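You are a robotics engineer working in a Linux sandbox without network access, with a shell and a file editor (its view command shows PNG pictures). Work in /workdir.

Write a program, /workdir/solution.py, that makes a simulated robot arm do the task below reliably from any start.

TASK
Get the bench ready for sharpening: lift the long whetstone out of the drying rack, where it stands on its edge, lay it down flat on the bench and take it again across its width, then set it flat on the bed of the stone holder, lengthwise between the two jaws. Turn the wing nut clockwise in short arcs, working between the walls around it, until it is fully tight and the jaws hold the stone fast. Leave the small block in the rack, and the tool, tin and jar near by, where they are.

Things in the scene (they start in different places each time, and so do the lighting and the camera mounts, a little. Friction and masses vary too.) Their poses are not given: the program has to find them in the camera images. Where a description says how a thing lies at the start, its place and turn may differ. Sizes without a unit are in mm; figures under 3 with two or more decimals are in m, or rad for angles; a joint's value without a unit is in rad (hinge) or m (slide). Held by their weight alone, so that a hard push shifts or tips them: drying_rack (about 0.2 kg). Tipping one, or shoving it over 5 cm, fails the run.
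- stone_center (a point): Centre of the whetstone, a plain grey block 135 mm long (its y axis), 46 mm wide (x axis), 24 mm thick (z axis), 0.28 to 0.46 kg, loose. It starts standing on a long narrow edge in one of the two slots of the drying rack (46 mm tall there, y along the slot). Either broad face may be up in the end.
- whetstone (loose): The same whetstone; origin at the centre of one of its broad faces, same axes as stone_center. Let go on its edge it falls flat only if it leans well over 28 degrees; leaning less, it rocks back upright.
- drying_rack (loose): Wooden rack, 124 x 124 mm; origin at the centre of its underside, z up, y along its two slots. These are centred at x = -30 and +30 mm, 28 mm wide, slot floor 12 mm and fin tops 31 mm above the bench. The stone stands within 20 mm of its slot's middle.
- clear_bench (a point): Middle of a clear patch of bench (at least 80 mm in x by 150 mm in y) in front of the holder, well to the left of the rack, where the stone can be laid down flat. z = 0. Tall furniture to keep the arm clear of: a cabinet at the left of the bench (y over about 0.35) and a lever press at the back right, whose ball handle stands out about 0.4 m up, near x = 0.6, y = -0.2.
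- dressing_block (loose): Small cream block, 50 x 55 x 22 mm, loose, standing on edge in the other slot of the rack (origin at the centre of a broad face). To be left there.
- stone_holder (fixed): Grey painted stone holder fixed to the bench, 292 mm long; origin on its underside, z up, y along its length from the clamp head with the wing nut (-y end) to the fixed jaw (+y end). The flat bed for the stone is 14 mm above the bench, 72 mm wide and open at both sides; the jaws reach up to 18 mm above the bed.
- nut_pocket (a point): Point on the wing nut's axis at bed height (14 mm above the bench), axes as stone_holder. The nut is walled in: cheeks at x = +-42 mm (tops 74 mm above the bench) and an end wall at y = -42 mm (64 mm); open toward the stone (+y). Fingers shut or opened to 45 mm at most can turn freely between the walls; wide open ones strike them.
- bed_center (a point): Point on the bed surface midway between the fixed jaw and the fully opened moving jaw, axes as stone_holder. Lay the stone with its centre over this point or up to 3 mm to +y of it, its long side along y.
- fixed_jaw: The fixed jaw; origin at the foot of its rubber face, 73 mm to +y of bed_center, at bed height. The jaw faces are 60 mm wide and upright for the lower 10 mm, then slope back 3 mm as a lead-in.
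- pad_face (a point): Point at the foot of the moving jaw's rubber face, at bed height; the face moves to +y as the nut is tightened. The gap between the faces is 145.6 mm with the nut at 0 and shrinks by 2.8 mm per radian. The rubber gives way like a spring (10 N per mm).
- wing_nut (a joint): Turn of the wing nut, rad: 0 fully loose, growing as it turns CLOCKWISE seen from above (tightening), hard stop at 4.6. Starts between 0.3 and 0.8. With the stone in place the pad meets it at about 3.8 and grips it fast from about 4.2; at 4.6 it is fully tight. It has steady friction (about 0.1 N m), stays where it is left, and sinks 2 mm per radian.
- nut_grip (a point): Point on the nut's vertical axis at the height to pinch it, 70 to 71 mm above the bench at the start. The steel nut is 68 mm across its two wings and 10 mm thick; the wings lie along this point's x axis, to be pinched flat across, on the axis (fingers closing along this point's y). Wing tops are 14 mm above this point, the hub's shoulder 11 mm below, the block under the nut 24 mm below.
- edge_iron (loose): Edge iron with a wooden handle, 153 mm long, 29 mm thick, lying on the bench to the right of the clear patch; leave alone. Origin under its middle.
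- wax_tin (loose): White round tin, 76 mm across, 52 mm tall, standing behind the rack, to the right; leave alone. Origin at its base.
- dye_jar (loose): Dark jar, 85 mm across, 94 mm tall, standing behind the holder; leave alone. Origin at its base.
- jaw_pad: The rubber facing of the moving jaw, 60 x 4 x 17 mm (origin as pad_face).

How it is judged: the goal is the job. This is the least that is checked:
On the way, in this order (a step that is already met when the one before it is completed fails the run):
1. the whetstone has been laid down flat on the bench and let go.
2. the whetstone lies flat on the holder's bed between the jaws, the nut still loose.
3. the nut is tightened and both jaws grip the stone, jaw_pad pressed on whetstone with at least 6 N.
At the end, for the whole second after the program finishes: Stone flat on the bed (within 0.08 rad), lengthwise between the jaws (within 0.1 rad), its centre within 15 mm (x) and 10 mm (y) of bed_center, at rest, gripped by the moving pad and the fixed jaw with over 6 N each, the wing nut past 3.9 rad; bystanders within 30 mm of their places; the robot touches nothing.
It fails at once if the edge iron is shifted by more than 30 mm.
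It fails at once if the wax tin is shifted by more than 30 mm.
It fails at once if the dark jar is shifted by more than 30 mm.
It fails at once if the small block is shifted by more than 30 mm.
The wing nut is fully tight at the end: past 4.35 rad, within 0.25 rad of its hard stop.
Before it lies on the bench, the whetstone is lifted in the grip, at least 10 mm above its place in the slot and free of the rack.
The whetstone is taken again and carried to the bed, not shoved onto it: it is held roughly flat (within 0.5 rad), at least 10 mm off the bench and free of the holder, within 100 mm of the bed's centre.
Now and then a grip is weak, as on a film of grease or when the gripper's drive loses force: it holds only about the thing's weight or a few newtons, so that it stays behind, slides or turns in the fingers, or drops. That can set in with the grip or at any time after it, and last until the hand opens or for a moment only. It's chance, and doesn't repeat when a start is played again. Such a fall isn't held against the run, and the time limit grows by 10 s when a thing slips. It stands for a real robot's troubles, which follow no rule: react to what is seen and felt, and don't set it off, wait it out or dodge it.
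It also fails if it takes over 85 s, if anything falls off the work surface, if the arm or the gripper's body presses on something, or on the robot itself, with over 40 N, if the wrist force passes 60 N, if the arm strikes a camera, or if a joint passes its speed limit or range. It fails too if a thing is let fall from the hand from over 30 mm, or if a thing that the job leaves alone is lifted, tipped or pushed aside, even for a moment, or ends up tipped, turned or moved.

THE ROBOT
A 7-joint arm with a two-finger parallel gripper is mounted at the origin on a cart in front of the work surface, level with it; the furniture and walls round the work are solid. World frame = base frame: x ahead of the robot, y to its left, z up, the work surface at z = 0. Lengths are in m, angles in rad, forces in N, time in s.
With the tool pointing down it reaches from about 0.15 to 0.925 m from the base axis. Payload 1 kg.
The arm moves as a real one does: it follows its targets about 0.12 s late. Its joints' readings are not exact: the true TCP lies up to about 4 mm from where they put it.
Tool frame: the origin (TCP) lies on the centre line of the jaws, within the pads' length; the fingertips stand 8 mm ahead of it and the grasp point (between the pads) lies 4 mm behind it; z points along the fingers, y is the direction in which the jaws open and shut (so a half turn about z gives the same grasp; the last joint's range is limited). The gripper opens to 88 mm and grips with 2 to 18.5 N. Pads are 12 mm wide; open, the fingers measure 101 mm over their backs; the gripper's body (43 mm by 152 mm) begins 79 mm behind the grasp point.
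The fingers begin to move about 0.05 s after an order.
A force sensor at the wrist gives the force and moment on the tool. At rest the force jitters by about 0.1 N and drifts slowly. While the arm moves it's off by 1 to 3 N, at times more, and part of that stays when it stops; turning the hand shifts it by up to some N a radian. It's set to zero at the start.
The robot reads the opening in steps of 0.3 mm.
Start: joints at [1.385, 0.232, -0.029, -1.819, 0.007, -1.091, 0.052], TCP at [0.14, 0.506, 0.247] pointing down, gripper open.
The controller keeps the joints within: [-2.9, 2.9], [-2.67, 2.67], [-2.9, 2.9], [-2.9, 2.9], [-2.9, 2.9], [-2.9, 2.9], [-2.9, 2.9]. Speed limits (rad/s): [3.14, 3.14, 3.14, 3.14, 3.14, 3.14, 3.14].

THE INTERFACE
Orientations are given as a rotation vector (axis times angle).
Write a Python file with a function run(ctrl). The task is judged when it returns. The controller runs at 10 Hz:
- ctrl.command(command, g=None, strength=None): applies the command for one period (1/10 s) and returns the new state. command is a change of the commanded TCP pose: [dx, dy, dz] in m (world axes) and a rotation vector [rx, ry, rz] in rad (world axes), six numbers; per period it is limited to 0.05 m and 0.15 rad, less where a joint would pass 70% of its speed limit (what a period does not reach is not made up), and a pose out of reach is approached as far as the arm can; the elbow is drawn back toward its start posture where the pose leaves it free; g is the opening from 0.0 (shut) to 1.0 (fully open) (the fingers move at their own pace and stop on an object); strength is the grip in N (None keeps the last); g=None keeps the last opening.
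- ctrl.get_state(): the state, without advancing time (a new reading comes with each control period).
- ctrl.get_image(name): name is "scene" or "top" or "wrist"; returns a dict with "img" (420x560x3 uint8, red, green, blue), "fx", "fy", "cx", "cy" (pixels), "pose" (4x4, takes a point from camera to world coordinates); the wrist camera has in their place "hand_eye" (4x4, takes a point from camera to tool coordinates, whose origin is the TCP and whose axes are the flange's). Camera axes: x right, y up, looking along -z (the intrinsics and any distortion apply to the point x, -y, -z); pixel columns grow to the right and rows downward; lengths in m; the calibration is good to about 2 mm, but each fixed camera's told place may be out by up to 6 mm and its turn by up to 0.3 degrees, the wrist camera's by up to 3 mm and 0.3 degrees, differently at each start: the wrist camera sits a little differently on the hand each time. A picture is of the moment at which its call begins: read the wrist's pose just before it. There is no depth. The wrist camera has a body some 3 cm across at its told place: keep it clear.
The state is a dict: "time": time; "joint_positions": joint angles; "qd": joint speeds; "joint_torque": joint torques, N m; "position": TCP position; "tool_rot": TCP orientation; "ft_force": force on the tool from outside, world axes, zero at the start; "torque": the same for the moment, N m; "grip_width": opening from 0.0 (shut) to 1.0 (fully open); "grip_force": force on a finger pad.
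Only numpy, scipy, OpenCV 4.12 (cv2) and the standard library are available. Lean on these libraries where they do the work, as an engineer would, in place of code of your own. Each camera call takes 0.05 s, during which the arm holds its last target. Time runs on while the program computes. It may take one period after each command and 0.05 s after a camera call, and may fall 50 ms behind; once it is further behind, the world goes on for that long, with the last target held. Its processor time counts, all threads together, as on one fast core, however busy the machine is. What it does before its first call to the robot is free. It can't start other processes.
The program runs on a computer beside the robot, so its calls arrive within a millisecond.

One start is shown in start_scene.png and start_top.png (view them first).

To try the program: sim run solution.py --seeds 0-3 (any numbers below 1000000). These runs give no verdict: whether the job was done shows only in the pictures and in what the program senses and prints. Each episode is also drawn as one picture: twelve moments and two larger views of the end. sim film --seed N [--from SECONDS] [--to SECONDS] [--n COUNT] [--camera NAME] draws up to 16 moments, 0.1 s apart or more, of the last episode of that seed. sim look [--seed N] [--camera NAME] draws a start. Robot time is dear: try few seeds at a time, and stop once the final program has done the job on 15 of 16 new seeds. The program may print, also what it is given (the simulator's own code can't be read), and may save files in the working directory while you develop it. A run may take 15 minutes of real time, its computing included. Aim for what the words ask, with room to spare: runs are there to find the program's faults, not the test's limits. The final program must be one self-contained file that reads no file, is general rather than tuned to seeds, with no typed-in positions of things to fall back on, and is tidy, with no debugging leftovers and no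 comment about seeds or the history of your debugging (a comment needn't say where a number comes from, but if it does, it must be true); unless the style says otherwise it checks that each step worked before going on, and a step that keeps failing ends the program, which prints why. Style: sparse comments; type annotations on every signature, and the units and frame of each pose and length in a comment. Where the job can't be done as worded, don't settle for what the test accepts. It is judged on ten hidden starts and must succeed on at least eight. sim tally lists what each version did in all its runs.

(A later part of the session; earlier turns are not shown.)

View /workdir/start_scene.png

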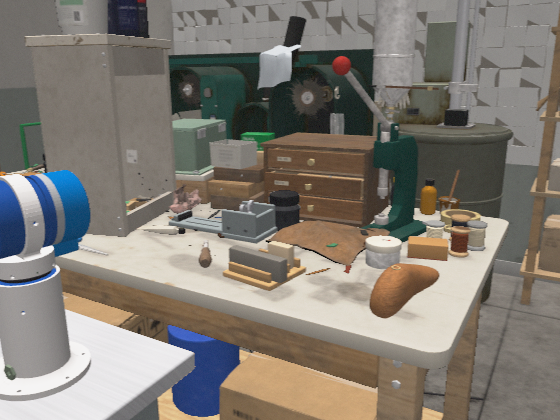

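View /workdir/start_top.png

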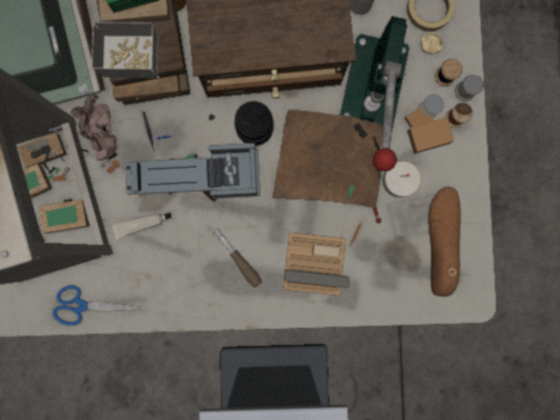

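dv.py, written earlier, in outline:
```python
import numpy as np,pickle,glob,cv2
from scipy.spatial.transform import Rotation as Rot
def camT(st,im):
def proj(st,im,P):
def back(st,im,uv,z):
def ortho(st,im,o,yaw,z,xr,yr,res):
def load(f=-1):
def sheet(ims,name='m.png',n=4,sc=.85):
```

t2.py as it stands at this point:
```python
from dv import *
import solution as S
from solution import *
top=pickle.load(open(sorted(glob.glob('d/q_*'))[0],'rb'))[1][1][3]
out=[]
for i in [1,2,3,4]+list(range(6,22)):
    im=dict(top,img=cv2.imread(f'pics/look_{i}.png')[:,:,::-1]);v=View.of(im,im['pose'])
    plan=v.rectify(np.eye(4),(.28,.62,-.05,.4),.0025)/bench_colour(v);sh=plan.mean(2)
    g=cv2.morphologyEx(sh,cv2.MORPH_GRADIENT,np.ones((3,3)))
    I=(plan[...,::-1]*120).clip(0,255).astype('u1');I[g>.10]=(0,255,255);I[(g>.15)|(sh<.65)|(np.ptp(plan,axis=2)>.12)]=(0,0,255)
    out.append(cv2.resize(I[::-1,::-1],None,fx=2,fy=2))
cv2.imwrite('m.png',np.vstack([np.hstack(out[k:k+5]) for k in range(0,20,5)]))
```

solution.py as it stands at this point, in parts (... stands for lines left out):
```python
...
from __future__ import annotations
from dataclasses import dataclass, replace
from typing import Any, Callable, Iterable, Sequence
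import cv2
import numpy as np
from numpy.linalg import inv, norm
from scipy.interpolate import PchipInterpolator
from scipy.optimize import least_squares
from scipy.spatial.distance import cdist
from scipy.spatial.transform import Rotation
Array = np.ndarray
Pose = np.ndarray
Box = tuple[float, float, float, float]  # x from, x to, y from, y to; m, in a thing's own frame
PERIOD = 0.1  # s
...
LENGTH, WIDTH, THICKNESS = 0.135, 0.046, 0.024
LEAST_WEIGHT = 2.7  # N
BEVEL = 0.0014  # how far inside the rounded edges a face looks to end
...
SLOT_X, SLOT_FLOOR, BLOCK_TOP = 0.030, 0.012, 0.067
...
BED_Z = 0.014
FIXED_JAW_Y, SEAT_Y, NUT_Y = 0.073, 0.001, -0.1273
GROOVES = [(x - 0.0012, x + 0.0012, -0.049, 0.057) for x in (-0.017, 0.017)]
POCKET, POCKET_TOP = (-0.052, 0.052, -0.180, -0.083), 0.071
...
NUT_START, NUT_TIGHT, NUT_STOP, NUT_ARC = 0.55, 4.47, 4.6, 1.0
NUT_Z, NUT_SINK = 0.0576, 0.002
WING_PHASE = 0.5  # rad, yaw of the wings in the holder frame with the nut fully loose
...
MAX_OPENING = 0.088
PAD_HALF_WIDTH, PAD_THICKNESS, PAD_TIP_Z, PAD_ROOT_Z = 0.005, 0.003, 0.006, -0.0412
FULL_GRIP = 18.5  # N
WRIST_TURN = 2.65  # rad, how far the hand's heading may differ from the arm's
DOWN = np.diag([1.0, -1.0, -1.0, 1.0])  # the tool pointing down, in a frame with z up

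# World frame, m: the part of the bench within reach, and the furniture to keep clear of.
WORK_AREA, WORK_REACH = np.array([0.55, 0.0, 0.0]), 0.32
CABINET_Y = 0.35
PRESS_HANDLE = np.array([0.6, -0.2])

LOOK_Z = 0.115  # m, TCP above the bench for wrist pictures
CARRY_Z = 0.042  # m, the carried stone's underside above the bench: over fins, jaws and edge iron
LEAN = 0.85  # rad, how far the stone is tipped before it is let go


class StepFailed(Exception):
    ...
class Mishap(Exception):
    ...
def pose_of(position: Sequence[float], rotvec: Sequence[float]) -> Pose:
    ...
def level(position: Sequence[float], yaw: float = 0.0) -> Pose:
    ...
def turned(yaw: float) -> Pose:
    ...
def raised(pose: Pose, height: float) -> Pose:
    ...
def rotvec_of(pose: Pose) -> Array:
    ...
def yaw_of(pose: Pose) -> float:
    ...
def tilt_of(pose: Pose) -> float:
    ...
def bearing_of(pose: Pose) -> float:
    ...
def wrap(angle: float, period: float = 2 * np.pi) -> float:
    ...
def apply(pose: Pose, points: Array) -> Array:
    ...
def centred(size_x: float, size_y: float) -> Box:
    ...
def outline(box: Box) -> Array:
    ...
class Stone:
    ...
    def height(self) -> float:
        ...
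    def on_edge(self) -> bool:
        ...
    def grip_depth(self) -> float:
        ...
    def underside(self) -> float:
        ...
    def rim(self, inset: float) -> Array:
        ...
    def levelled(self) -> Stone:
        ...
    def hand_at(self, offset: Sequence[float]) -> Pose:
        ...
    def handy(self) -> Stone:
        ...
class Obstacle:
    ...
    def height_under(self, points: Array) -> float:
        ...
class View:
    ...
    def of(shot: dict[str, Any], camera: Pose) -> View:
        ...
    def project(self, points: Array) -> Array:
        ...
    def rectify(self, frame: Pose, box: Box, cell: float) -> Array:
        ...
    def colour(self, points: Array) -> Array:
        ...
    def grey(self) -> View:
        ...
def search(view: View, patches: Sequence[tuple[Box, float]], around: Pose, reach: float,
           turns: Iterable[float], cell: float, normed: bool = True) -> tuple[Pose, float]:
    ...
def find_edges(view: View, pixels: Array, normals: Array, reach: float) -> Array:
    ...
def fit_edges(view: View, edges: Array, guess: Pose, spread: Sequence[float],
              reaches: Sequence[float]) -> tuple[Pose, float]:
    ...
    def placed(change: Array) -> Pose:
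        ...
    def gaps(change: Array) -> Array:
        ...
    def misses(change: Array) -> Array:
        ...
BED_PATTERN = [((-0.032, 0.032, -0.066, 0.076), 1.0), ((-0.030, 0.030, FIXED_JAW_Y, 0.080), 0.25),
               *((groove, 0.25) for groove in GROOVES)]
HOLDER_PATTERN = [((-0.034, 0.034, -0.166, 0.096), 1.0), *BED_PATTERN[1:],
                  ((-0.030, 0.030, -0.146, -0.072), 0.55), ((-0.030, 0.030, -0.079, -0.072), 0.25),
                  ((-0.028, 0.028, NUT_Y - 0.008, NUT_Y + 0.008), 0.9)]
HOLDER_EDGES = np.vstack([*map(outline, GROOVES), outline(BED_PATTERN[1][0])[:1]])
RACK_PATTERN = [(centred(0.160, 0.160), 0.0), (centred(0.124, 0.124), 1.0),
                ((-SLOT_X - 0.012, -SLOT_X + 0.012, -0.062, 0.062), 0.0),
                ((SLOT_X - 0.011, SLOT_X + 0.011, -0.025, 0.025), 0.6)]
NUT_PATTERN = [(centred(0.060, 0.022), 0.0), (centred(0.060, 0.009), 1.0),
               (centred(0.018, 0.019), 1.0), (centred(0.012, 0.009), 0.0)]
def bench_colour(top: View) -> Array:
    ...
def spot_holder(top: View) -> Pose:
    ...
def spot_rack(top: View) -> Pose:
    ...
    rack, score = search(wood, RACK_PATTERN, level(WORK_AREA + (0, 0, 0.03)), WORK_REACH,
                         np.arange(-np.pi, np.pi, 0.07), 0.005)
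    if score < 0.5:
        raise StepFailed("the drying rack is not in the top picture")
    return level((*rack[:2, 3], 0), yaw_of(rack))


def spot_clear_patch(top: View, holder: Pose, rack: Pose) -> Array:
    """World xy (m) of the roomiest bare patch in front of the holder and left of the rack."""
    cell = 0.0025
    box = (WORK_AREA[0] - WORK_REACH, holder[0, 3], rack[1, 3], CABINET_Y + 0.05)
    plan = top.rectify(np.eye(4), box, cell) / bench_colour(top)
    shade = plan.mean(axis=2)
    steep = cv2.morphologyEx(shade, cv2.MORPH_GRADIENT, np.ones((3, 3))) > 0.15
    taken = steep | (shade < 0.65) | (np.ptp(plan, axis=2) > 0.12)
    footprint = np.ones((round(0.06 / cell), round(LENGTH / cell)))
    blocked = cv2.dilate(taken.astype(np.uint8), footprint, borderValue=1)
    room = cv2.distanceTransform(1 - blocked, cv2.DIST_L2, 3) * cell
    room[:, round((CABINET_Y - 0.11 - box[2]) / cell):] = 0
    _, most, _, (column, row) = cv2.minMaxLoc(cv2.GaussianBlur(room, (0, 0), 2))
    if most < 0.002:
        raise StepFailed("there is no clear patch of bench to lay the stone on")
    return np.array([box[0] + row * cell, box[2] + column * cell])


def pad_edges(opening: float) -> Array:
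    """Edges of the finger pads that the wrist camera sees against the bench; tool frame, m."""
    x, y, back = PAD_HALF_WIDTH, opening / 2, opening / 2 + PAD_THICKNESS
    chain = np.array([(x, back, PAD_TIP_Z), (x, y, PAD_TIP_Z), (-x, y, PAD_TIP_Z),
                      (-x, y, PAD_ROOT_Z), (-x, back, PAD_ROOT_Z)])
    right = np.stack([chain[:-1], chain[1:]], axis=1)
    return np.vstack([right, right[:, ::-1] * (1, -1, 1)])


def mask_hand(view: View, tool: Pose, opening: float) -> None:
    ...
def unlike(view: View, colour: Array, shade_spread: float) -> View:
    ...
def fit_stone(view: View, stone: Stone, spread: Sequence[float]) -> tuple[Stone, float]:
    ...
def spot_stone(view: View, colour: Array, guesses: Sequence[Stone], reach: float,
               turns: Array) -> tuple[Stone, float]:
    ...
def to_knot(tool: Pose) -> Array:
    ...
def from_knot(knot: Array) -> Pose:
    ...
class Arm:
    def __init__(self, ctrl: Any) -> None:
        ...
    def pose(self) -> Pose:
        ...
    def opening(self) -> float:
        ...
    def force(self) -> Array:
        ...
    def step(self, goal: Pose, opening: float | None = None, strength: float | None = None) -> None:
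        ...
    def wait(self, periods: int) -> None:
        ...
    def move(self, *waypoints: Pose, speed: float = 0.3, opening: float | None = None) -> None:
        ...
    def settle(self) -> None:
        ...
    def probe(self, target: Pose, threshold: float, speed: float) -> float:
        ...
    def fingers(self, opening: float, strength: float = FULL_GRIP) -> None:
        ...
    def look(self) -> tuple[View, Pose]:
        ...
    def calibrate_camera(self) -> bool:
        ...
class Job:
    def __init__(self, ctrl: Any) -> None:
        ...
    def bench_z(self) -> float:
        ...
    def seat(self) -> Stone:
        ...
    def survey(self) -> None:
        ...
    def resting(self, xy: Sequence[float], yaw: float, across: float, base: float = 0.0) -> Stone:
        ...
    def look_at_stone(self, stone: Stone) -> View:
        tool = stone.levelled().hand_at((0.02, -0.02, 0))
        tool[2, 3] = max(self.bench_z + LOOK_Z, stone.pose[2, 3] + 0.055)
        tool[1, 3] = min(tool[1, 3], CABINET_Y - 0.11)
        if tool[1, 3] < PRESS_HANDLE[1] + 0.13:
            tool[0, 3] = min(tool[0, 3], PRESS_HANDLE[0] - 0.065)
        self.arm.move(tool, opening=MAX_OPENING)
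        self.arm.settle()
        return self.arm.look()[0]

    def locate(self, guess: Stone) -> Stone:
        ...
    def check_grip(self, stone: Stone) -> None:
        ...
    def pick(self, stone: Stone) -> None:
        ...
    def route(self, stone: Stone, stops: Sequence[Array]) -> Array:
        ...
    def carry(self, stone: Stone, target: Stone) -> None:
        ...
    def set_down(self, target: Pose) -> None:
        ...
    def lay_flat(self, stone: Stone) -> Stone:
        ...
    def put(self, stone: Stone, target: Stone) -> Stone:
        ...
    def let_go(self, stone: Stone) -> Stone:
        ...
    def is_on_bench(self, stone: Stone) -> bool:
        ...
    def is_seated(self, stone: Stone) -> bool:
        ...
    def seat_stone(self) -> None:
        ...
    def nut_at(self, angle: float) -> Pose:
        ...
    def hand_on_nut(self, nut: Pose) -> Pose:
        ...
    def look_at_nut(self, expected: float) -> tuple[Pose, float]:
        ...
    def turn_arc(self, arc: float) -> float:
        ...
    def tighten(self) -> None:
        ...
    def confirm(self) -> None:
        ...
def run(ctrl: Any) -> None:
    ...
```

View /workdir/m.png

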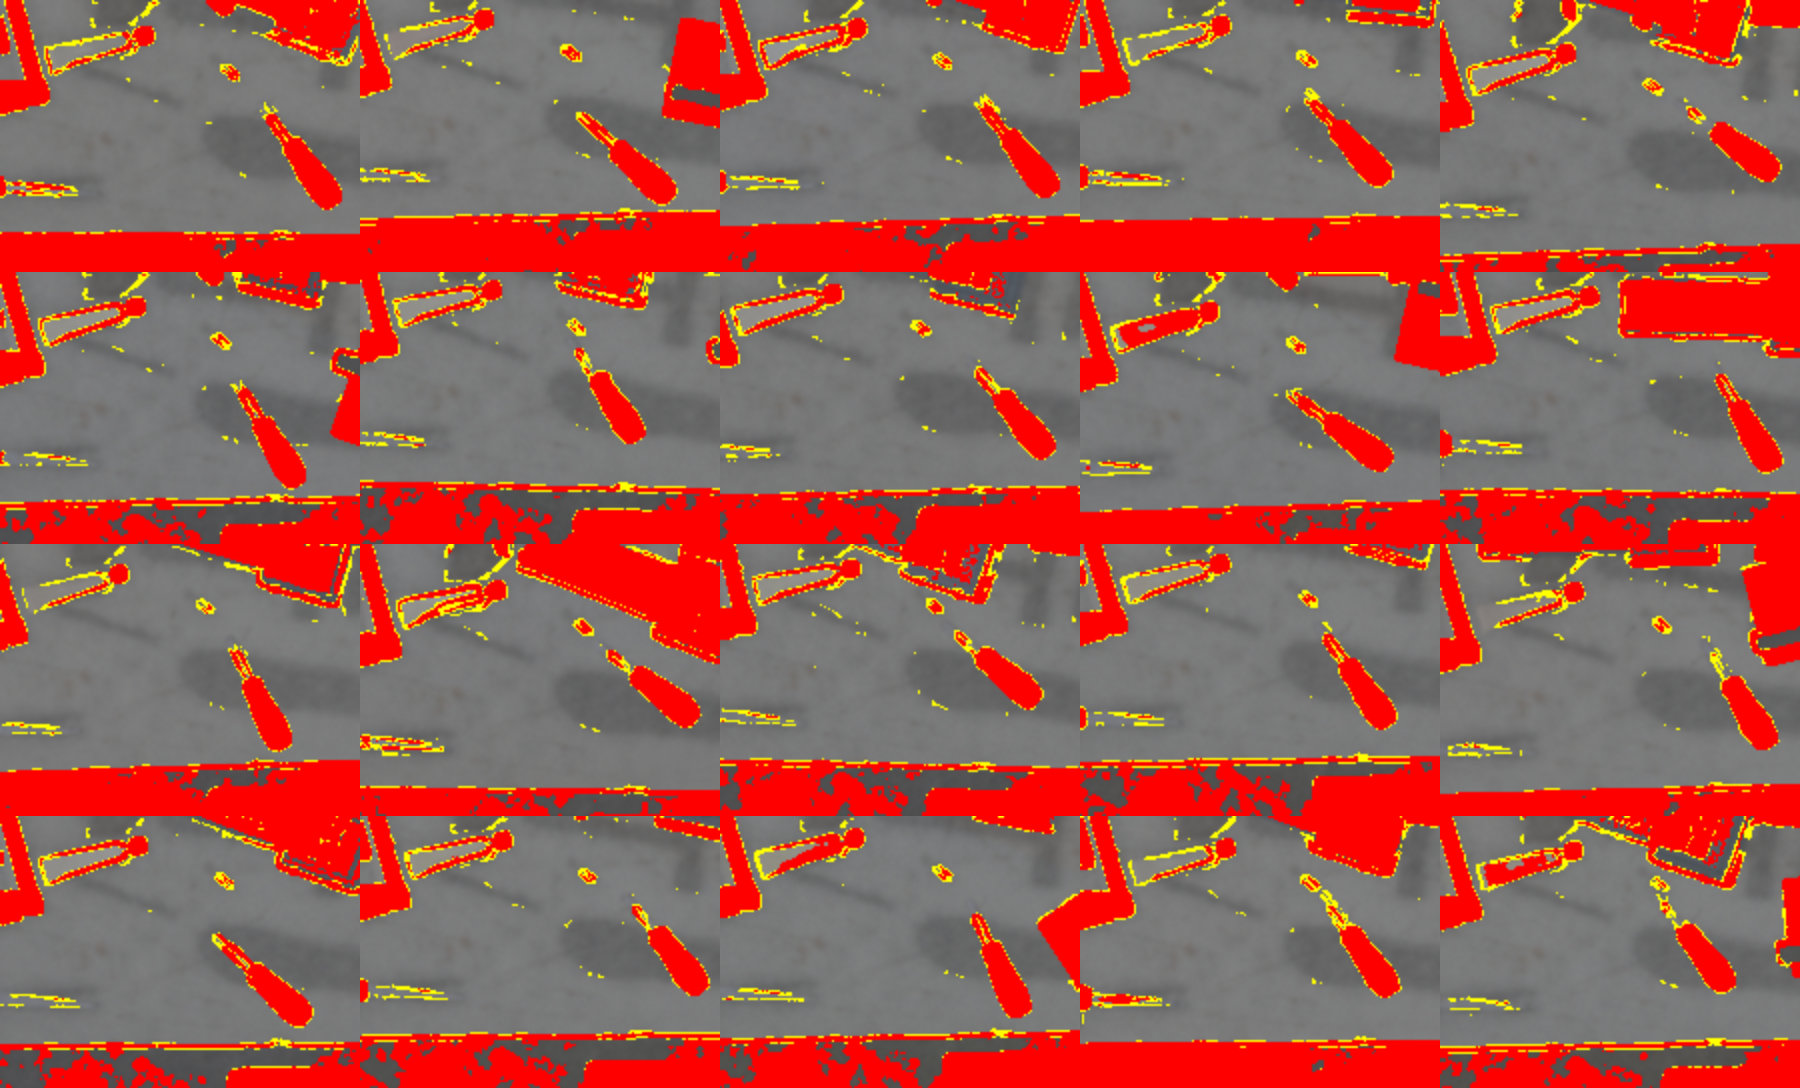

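```bash
cd /workdir; python3 - <<'E'
s=open('solution.py').read()
a=s.index("def spot_clear_patch(");b=s.index("def pad_edges(")
s=s[:a]+'''def spot_clear_patch(top: View, holder: Pose, rack: Pose) -> Array:
    """World xy (m) of a roomy bare patch in front of the holder and well left of the rack."""
    cell = 0.0025
    box = (WORK_AREA[0] - WORK_REACH, holder[0, 3], rack[1, 3], CABINET_Y + 0.05)
    plan = top.rectify(np.eye(4), box, cell) / bench_colour(top)
    shade = plan.mean(axis=2)
    contrast = cv2.morphologyEx(shade, cv2.MORPH_GRADIENT, np.ones((3, 3)))
    footprint = np.ones((round(0.06 / cell), round(LENGTH / cell)))
    y = box[2] + cell * np.arange(shade.shape[1])
    for faintest in (0.10, 0.13, 0.16):
        marks = (contrast > faintest) | (shade < 0.65) | (np.ptp(plan, axis=2) > faintest + 0.02)
        _, labels, stats, _ = cv2.connectedComponentsWithStats(marks.astype(np.uint8))
        taken = marks & (stats[labels, cv2.CC_STAT_AREA] >= 14)
        blocked = cv2.dilate(taken.astype(np.uint8), footprint, borderValue=1)
        room = cv2.distanceTransform(1 - blocked, cv2.DIST_L2, 3) * cell * (y < ARM_MAX_Y)
        if room.max() > 0.012:
            _, _, _, (column, row) = cv2.minMaxLoc((room + 0.3 * y) * (room > 0.012))
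            return np.array([box[0] + row * cell, y[column]])
    raise StepFailed("there is no clear patch of bench to lay the stone on")


'''+s[b:]
s=s.replace("CABINET_Y = 0.35\n","CABINET_Y = 0.35\nARM_MAX_Y = CABINET_Y - 0.11  # for the TCP, so that wrist and camera stay off the cabinet\n")
s=s.replace("min(tool[1, 3], CABINET_Y - 0.11)","min(tool[1, 3], ARM_MAX_Y)")
open('solution.py','w').write(s)
E
cat > t2.py <<'E'
from dv import *
from solution import *
top=pickle.load(open(sorted(glob.glob('d/q_*'))[0],'rb'))[1][1][3]
out=[]
for i in [1,2,3,4]+list(range(6,22)):
    im=dict(top,img=cv2.imread(f'pics/look_{i}.png')[:,:,::-1]);v=View.of(im,im['pose'])
    p=spot_clear_patch(v,spot_holder(v),spot_rack(v));print(p,end=' ')
    I=im['img'][:,:,::-1].copy()
    cv2.polylines(I,[(v.project(apply(level((*p,0)),outline(centred(.046,.135))[:,0]))).astype('i4')],True,(0,255,0))
    out.append(I[100:350,50:400])
cv2.imwrite('m.png',np.vstack([np.hstack(out[k:k+5]) for k in range(0,20,5)]))
E
python3 t2.py
cat > inj.py <<'E'

_cmd0=_Rec.command
def _cmd(s,cmd,g=None,strength=None):
    st=s.c.get_state(); w=st['grip_width']*88; p=st['position']; held=st['grip_force']>10
    if not hasattr(s,'ph'): s.ph=0; s.n=0; s.p0=None
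    tilt=tilt_of(pose_of(p,st['tool_rot']))
    if held and s.p0 is None: s.p0=p.copy()
    if not held and s.ph==0: s.p0=None
    if s.ph==0 and held and (COND):
        s.ph=1; print('INJECT',st['time'],p)
    if s.ph==1:
        s.n+=1
        if MODE=='drop':
            if s.n<=3: g=(w+8)/88 if s.n==1 else None
            else: g=0.0 if g is None else g; s.ph=2
        else:
            if g is not None and g>0: s.ph=2; strength=18.5
            else: strength=2.0
    return _cmd0(s,cmd,g,strength)
_Rec.command=_cmd
E
cat > mk.sh <<'E'
#!/bin/bash
# mk.sh name mode cond seed
(cat solution.py hook.py; sed "s/COND/$3/; s/MODE/'$2'/" inj.py) > dev_$1.py
sim run dev_$1.py --seeds $4 | grep -v -e calib -e colour -e '  arc' > out_$1.txt
E
chmod +x mk.sh; rm d/r_*
./mk.sh a drop "20<w<28 and p[1]>0.06" 6; ./mk.sh b drop "40<w<50 and p[0]>0.60" 7; ./mk.sh c weak "20<w<28 and tilt>0.2" 8; cat out_[abc].txt
```

View /workdir/m.png

```text
[0.46 0.22] [0.47   0.2391] [0.47   0.2239] [0.47   0.2306] [0.435  0.2369] [0.4625 0.2284] [0.48   0.2399] [0.4425 0.2099] [0.4375 0.2399] [0.45   0.1805] [0.465  0.2394] [0.4475 0.2299] [0.475  0.2394] [0.48   0.2212] [0.44   0.2269] [0.455  0.2377] [0.475  0.2221] [0.475  0.2294] [0.465  0.2164] [0.46   0.2348] seed 6: ran (60.4 s, 0.8 s of it while the program computed)
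  peaks (forces smoothed over 0.04 s; joint_speed as a share of its limit): {'wrist_N': 7.68, 'joint_speed': 0.47}
  printed:
    d/r_1799217386469.pkl
    top [0.6419 0.1977 0.014 ] -0.17999999999999938 [ 0.4898 -0.1526  0.    ] -2.8615926535897938 [0.45   0.2199]
    holder [0.6451 0.1993 0.0137] -0.21675042541813777 0.9505664110183716 1.0
       stone cand 0.024 0.85 0.97 [ 0.5191 -0.1235  0.0573] [ 0.     -0.      0.2787]
    STONE 5.7 0.024 [ 0.5191 -0.1235  0.0573] 0.011570863217198822 0.2787169959254833
     weight 3.823420888109986 18.49251240491867
     grip 9.3 [-0.461   0.21    0.8886] [ 0.0044 -0.0001  0.0004] 0.89
     route 13 0.04171926657226075
    INJECT 11.075 [0.4991 0.0773 0.073 ]
    11.3 s: the stone has left the fingers; trying again
       stone cand 0.024 0.31 0.23 [0.4584 0.1502 0.0435] [-0.     -0.     -0.0859]
       tilted     0.024 0.31 0.3 [0.4585 0.1563 0.0159] [ 0.418  -0.0361 -0.0779]
       stone cand 0.046 0.68 0.79 [0.4549 0.1504 0.0368] [0.     0.     2.7993]
       tilted     0.046 0.68 0.92 [0.4553 0.1511 0.0381] [0.0033 0.1767 2.8032]
       stone cand 0.024 0.47 0.46 [0.4484 0.1579 0.0526] [ 0.     -0.      2.7883]
       tilted     0.024 0.47 0.49 [0.4468 0.1552 0.0491] [0.1101 0.3189 2.7987]
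       stone cand 0.046 0.63 0.81 [0.4555 0.1495 0.0438] [-0.      0.     -0.3502]
       tilted     0.046 0.63 0.92 [0.4556 0.1507 0.0386] [-0.129  -0.0099 -0.3404]
    STONE 15.6 0.046 [0.4556 0.1507 0.0386] 0.01489539082539939 -0.3389549783791371
     weight 3.715726566919853 18.424133956432343
     grip 19.2 [-0.2199  0.4205 -3.6337] [-0.0592  0.0001  0.0041] 0.98
     route 13 0.04171926657226076
     grip 21.6 [-0.2223  0.0873 -3.6129] [-0.0583  0.0001  0.0043] 1.0
       stone cand 0.046 0.61 0.98 [0.4506 0.2193 0.0241] [ 0.     -0.      0.0133]
    STONE 25.1 0.046 [0.4506 0.2193 0.0241] 0.0003792973863585916 0.013314767803491926
     on bed [-194.323   -22.2516   10.    ] 0.23006519322162966
     weight 4.125170821205577 18.497964441776276
     grip 28.6 [-0.3894 -0.1343  0.0189] [-0.0031 -0.     -0.0002] 0.98
     route 25 0.04171926657226076
     grip 30.7 [-0.3946  0.0015 -0.3326] [ 0.0033 -0.     -0.0003] 1.0
     touch 0.00023083518628429743
       stone cand 0.046 0.74 1.0 [0.6454 0.2004 0.0369] [ 0.     -0.     -0.2169]
    STONE 34.4 0.046 [0.6454 0.2004 0.0369] 0.013169765468817082 -0.21690773070743932
     on bed [ 0.006   1.1956 23.1698] -0.0001573052893015515
    NUT 35.7 0.5239999999999987 0.8314198851585388 [   1.  -126.3   63.5]
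    NUT 46.5 2.777180190153265 0.6680602431297302 [   0.5953 -125.9676   58.9696]
    NUT 58.0 4.5939999999999985 0.6216542720794678 [   1.6703 -126.2      55.4   ]
       stone cand 0.046 0.73 1.0 [0.6462 0.205  0.0374] [-0.     -0.      2.9255]
     on bed [-0.1428  5.782  23.7073] 0.0006318447144741446
    done: the stone is clamped in the holder
seed 6 drawn, picture: /workdir/pics/film_11_6.png
1 run
seed 7: ran (54.55 s, 0.15 s of it while the program computed)
  peaks (forces smoothed over 0.04 s; joint_speed as a share of its limit): {'wrist_N': 8.26, 'joint_speed': 0.47}
  printed:
    d/r_1799217494836.pkl
    top [0.6394 0.1573 0.014 ] -0.25999999999999945 [ 0.5118 -0.2153  0.    ] 0.00840734641019969 [0.4525 0.2172]
    holder [0.6425 0.1591 0.0136] -0.2830110832815905 0.9345851540565491 1.0
       stone cand 0.024 0.8 1.0 [ 0.4845 -0.219   0.0577] [ 0.      0.     -0.0166]
    STONE 5.7 0.024 [ 0.4845 -0.219   0.0577] 0.01211133607091876 -0.016631688925842047
     weight 3.654534966878619 18.490540981292725
     grip 9.2 [-0.6318 -0.0193  1.1282] [-0.0046 -0.0001  0.0014] 0.95
     route 13 0.041588654134557514
     grip 12.0 [-0.8134  0.1633  2.5237] [ 0.0084 -0.0001  0.0011] 0.95
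     touch -0.0005457569920134303
       stone cand 0.046 0.7 0.93 [0.4581 0.2164 0.0239] [ 0.     -0.      0.0015]
    STONE 19.7 0.046 [0.4581 0.2164 0.0239] 0.0002949840235455109 0.001514007423545193
     on bed [-193.0369    3.4985   10.    ] 0.28452509070513565
     weight 3.3745277962412397 18.491817712783813
     grip 23.7 [-0.3786  0.0346  0.1936] [ 0.005  -0.     -0.0001] 0.98
     route 13 0.04158865413455752
    INJECT 25.225 [0.6093 0.1718 0.0547]
    25.4 s: the stone has left the fingers; trying again
       stone cand 0.046 0.65 1.0 [0.6481 0.1596 0.037 ] [ 0.     -0.     -0.2761]
    STONE 28.0 0.046 [0.6481 0.1596 0.037 ] 0.01338836260293649 -0.2761322186963188
     on bed [ 5.2948  1.9801 23.3884] 0.006878864585271695
    NUT 29.4 0.5559999999999987 0.8133496642112732 [   0.5017 -125.9262   63.5   ]
    NUT 40.7 2.7700941776470906 0.6822726130485535 [  -0.0899 -126.4562   58.9838]
    NUT 52.1 4.605999999999998 0.600762665271759 [   0.9359 -126.1933   55.4   ]
       stone cand 0.046 0.69 1.0 [0.6495 0.1635 0.0372] [0.     0.     2.8577]
     on bed [ 5.5694  6.1183 23.6459] -0.0008421609545627783
    done: the stone is clamped in the holder
seed 7 drawn, picture: /workdir/pics/film_12_7.png
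1 run
seed 8: ran (75.83 s, 0.28 s of it while the program computed)
  peaks (forces smoothed over 0.04 s; joint_speed as a share of its limit): {'wrist_N': 7.17, 'joint_speed': 0.46}
  printed:
    d/r_1799217560303.pkl
    top [0.6715 0.1726 0.014 ] -0.01999999999999924 [ 0.5459 -0.0921  0.    ] 2.878407346410193 [0.45   0.2304]
    holder [0.6738 0.1787 0.0137] -0.02816965930656605 0.9440615177154541 1.0
       stone cand 0.024 0.86 1.0 [ 0.5773 -0.1069  0.057 ] [-0.      0.     -0.2621]
    STONE 5.5 0.024 [ 0.5773 -0.1069  0.057 ] 0.011265648534068277 -0.262102004274067
     weight 4.002909847084754 18.495858907699585
     grip 9.1 [-0.3792  0.4008  0.2268] [ 0.0071 -0.     -0.    ] 0.95
     route 13 0.07673096336806928
     grip 11.5 [-0.3491 -0.0079 -0.2015] [ 0.0084 -0.     -0.0001] 0.7
    11.5 s: the stone has slipped in the fingers; trying again
       stone cand 0.024 0.8 1.0 [0.4844 0.2302 0.0449] [-0.      0.     -0.0007]
    STONE 16.5 0.024 [0.4844 0.2302 0.0449] -0.0008137193352540876 -0.0006842006193238614
     weight 3.825290109538702 18.497943878173828
     grip 20.0 [-0.2953 -0.2142 -0.1662] [ 0.0029 -0.     -0.    ] 0.84
     route 13 0.041730963368069286
     grip 21.0 [-0.2636 -0.0338 -0.471 ] [ 0.0081 -0.     -0.0004] 0.81
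    INJECT 22.1167 [0.4766 0.2312 0.043 ]
    23.1 s: the stone has left the fingers; trying again
       stone cand 0.024 0.81 0.77 [0.4746 0.232  0.0452] [ 0.     -0.      0.0108]
       tilted     0.024 0.81 0.86 [0.4742 0.2316 0.0499] [ 0.0768 -0.043   0.0161]
    STONE 26.7 0.024 [0.4742 0.2316 0.0499] 0.0041407714235173875 0.014490272400746386
     weight 3.904930847478141 18.283490538597107
     grip 30.7 [-0.179   0.0515 -2.2214] [-0.0319  0.0001  0.0018] 0.92
     route 13 0.041730963368069286
     grip 31.7 [-0.2679  0.0181 -1.8126] [-0.0293  0.      0.0019] 0.92
       stone cand 0.046 0.63 0.88 [0.4539 0.2283 0.0229] [-0.      0.     -0.0574]
    STONE 38.8 0.046 [0.4539 0.2283 0.0229] -0.0008622489711760956 -0.0574440148007638
     on bed [-221.1766   43.3939   10.    ] -0.029274355494197744
     weight 3.6672218468810174 18.497277796268463
     grip 42.4 [-0.2667 -0.2943  0.2669] [ 0.0036 -0.     -0.0012] 0.98
     route 13 0.04173096336806929
     grip 44.6 [-0.2862  0.078   0.0764] [ 0.0171 -0.     -0.0019] 1.0
     touch 0.00023604123386112077
       stone cand 0.046 0.67 1.0 [0.6742 0.18   0.0365] [ 0.     -0.     -0.0326]
    STONE 48.4 0.046 [0.6742 0.18   0.0365] 0.012802160338212297 -0.03260569199546103
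     on bed [ 0.3819  1.3648 22.8022] -0.0044360326888949805
    NUT 50.1 0.5239999999999987 0.8505807518959045 [   0.6001 -126.2904   63.5   ]
    NUT 61.4 3.009022613167629 0.6787347197532654 [  -0.1241 -126.1363   58.506 ]
    NUT 72.5 4.605999999999998 0.6630632877349854 [   0.9359 -126.1933   55.4   ]
       stone cand 0.046 0.67 1.0 [0.6738 0.1843 0.0368] [-0.     -0.      3.1137]
     on bed [-0.1476  5.5713 23.0863] 0.00027056835204423345
    done: the stone is clamped in the holder
seed 8 drawn, picture: /workdir/pics/film_13_8.png
1 run
```

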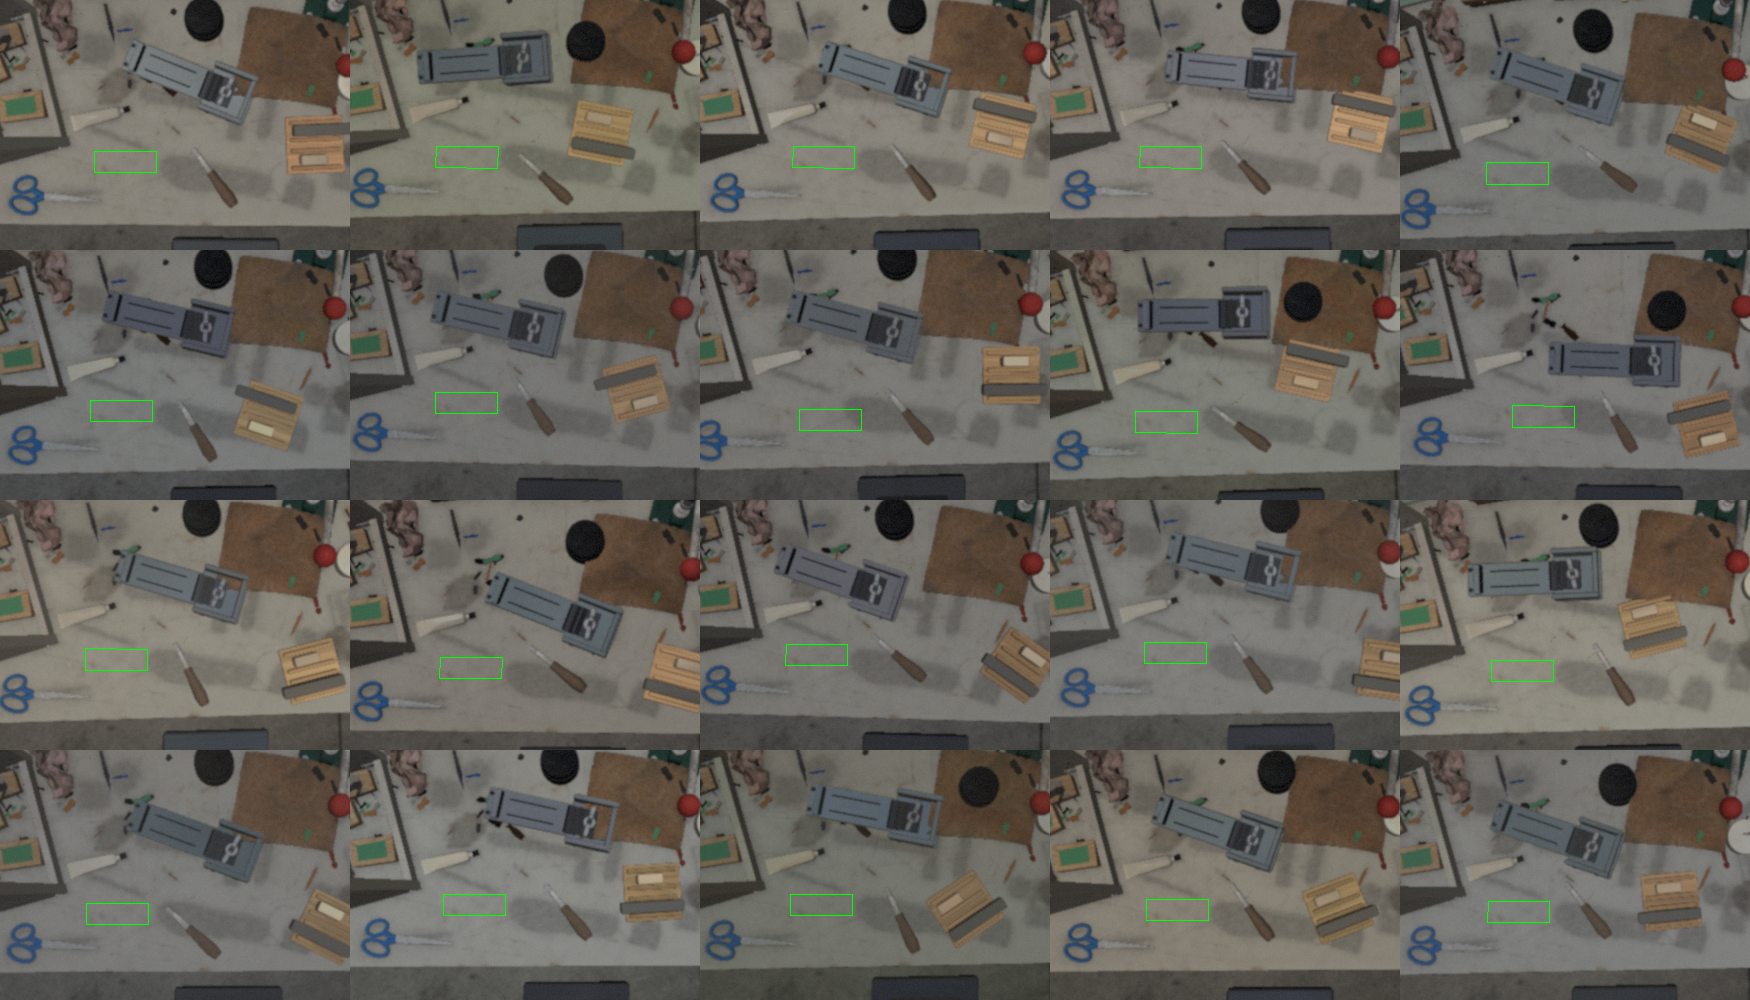

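```bash
cd /workdir; sim film --seed 6 --from 10.8 --to 20 --n 8 --camera top; cat > t2.py <<'E'
from dv import *
from solution import *
out=[]
log,ims=load(-1)
for k in (5,6,8,9,10):
        n,st,im=ims[k];v=View.of(im,im['hand_eye'])
        s=Stone(inv(Stone(np.eye(4),.024).hand_at((0,0,-.015))),.024)
        if k==10: s=Stone(inv(Stone(np.eye(4),.024).hand_at((.02,-.02,.069))),.024)
        mask_hand(v,np.eye(4),st['grip_width']*.088)
        s,sh=fit_stone(v,s,(.005,.005,.003,.02,.002,.01));print(st['time'],sh)
        c=v.colour(s.rim(.0045))
        u=unlike(v,c,.12).img
        I=np.vstack([cv2.convertScaleAbs(im['img'][40:420,240:430,::-1],alpha=1.5),cv2.cvtColor((u*255*(.5+.5*v.visible)).astype('u1')[40:420,240:430],8)])
        I=cv2.resize(I,None,fx=2,fy=2)
        for p in v.project(s.rim(BEVEL)): cv2.circle(I,tuple(((p-[240,40-380]+.5)*2).astype(int)),1,(0,0,255),-1)
        out.append(I)
cv2.imwrite('m.png',np.hstack(out))
E
python3 t2.py
```

View /workdir/m.png

View /workdir/pics/part_2_6.png

```text
picture: /workdir/pics/part_2_6.png
9.0667 0.9459459459459459
11.5167 0.8108108108108109
20.0167 0.8918918918918919
20.9667 0.7837837837837838
26.7167 0.5540540540540541
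```

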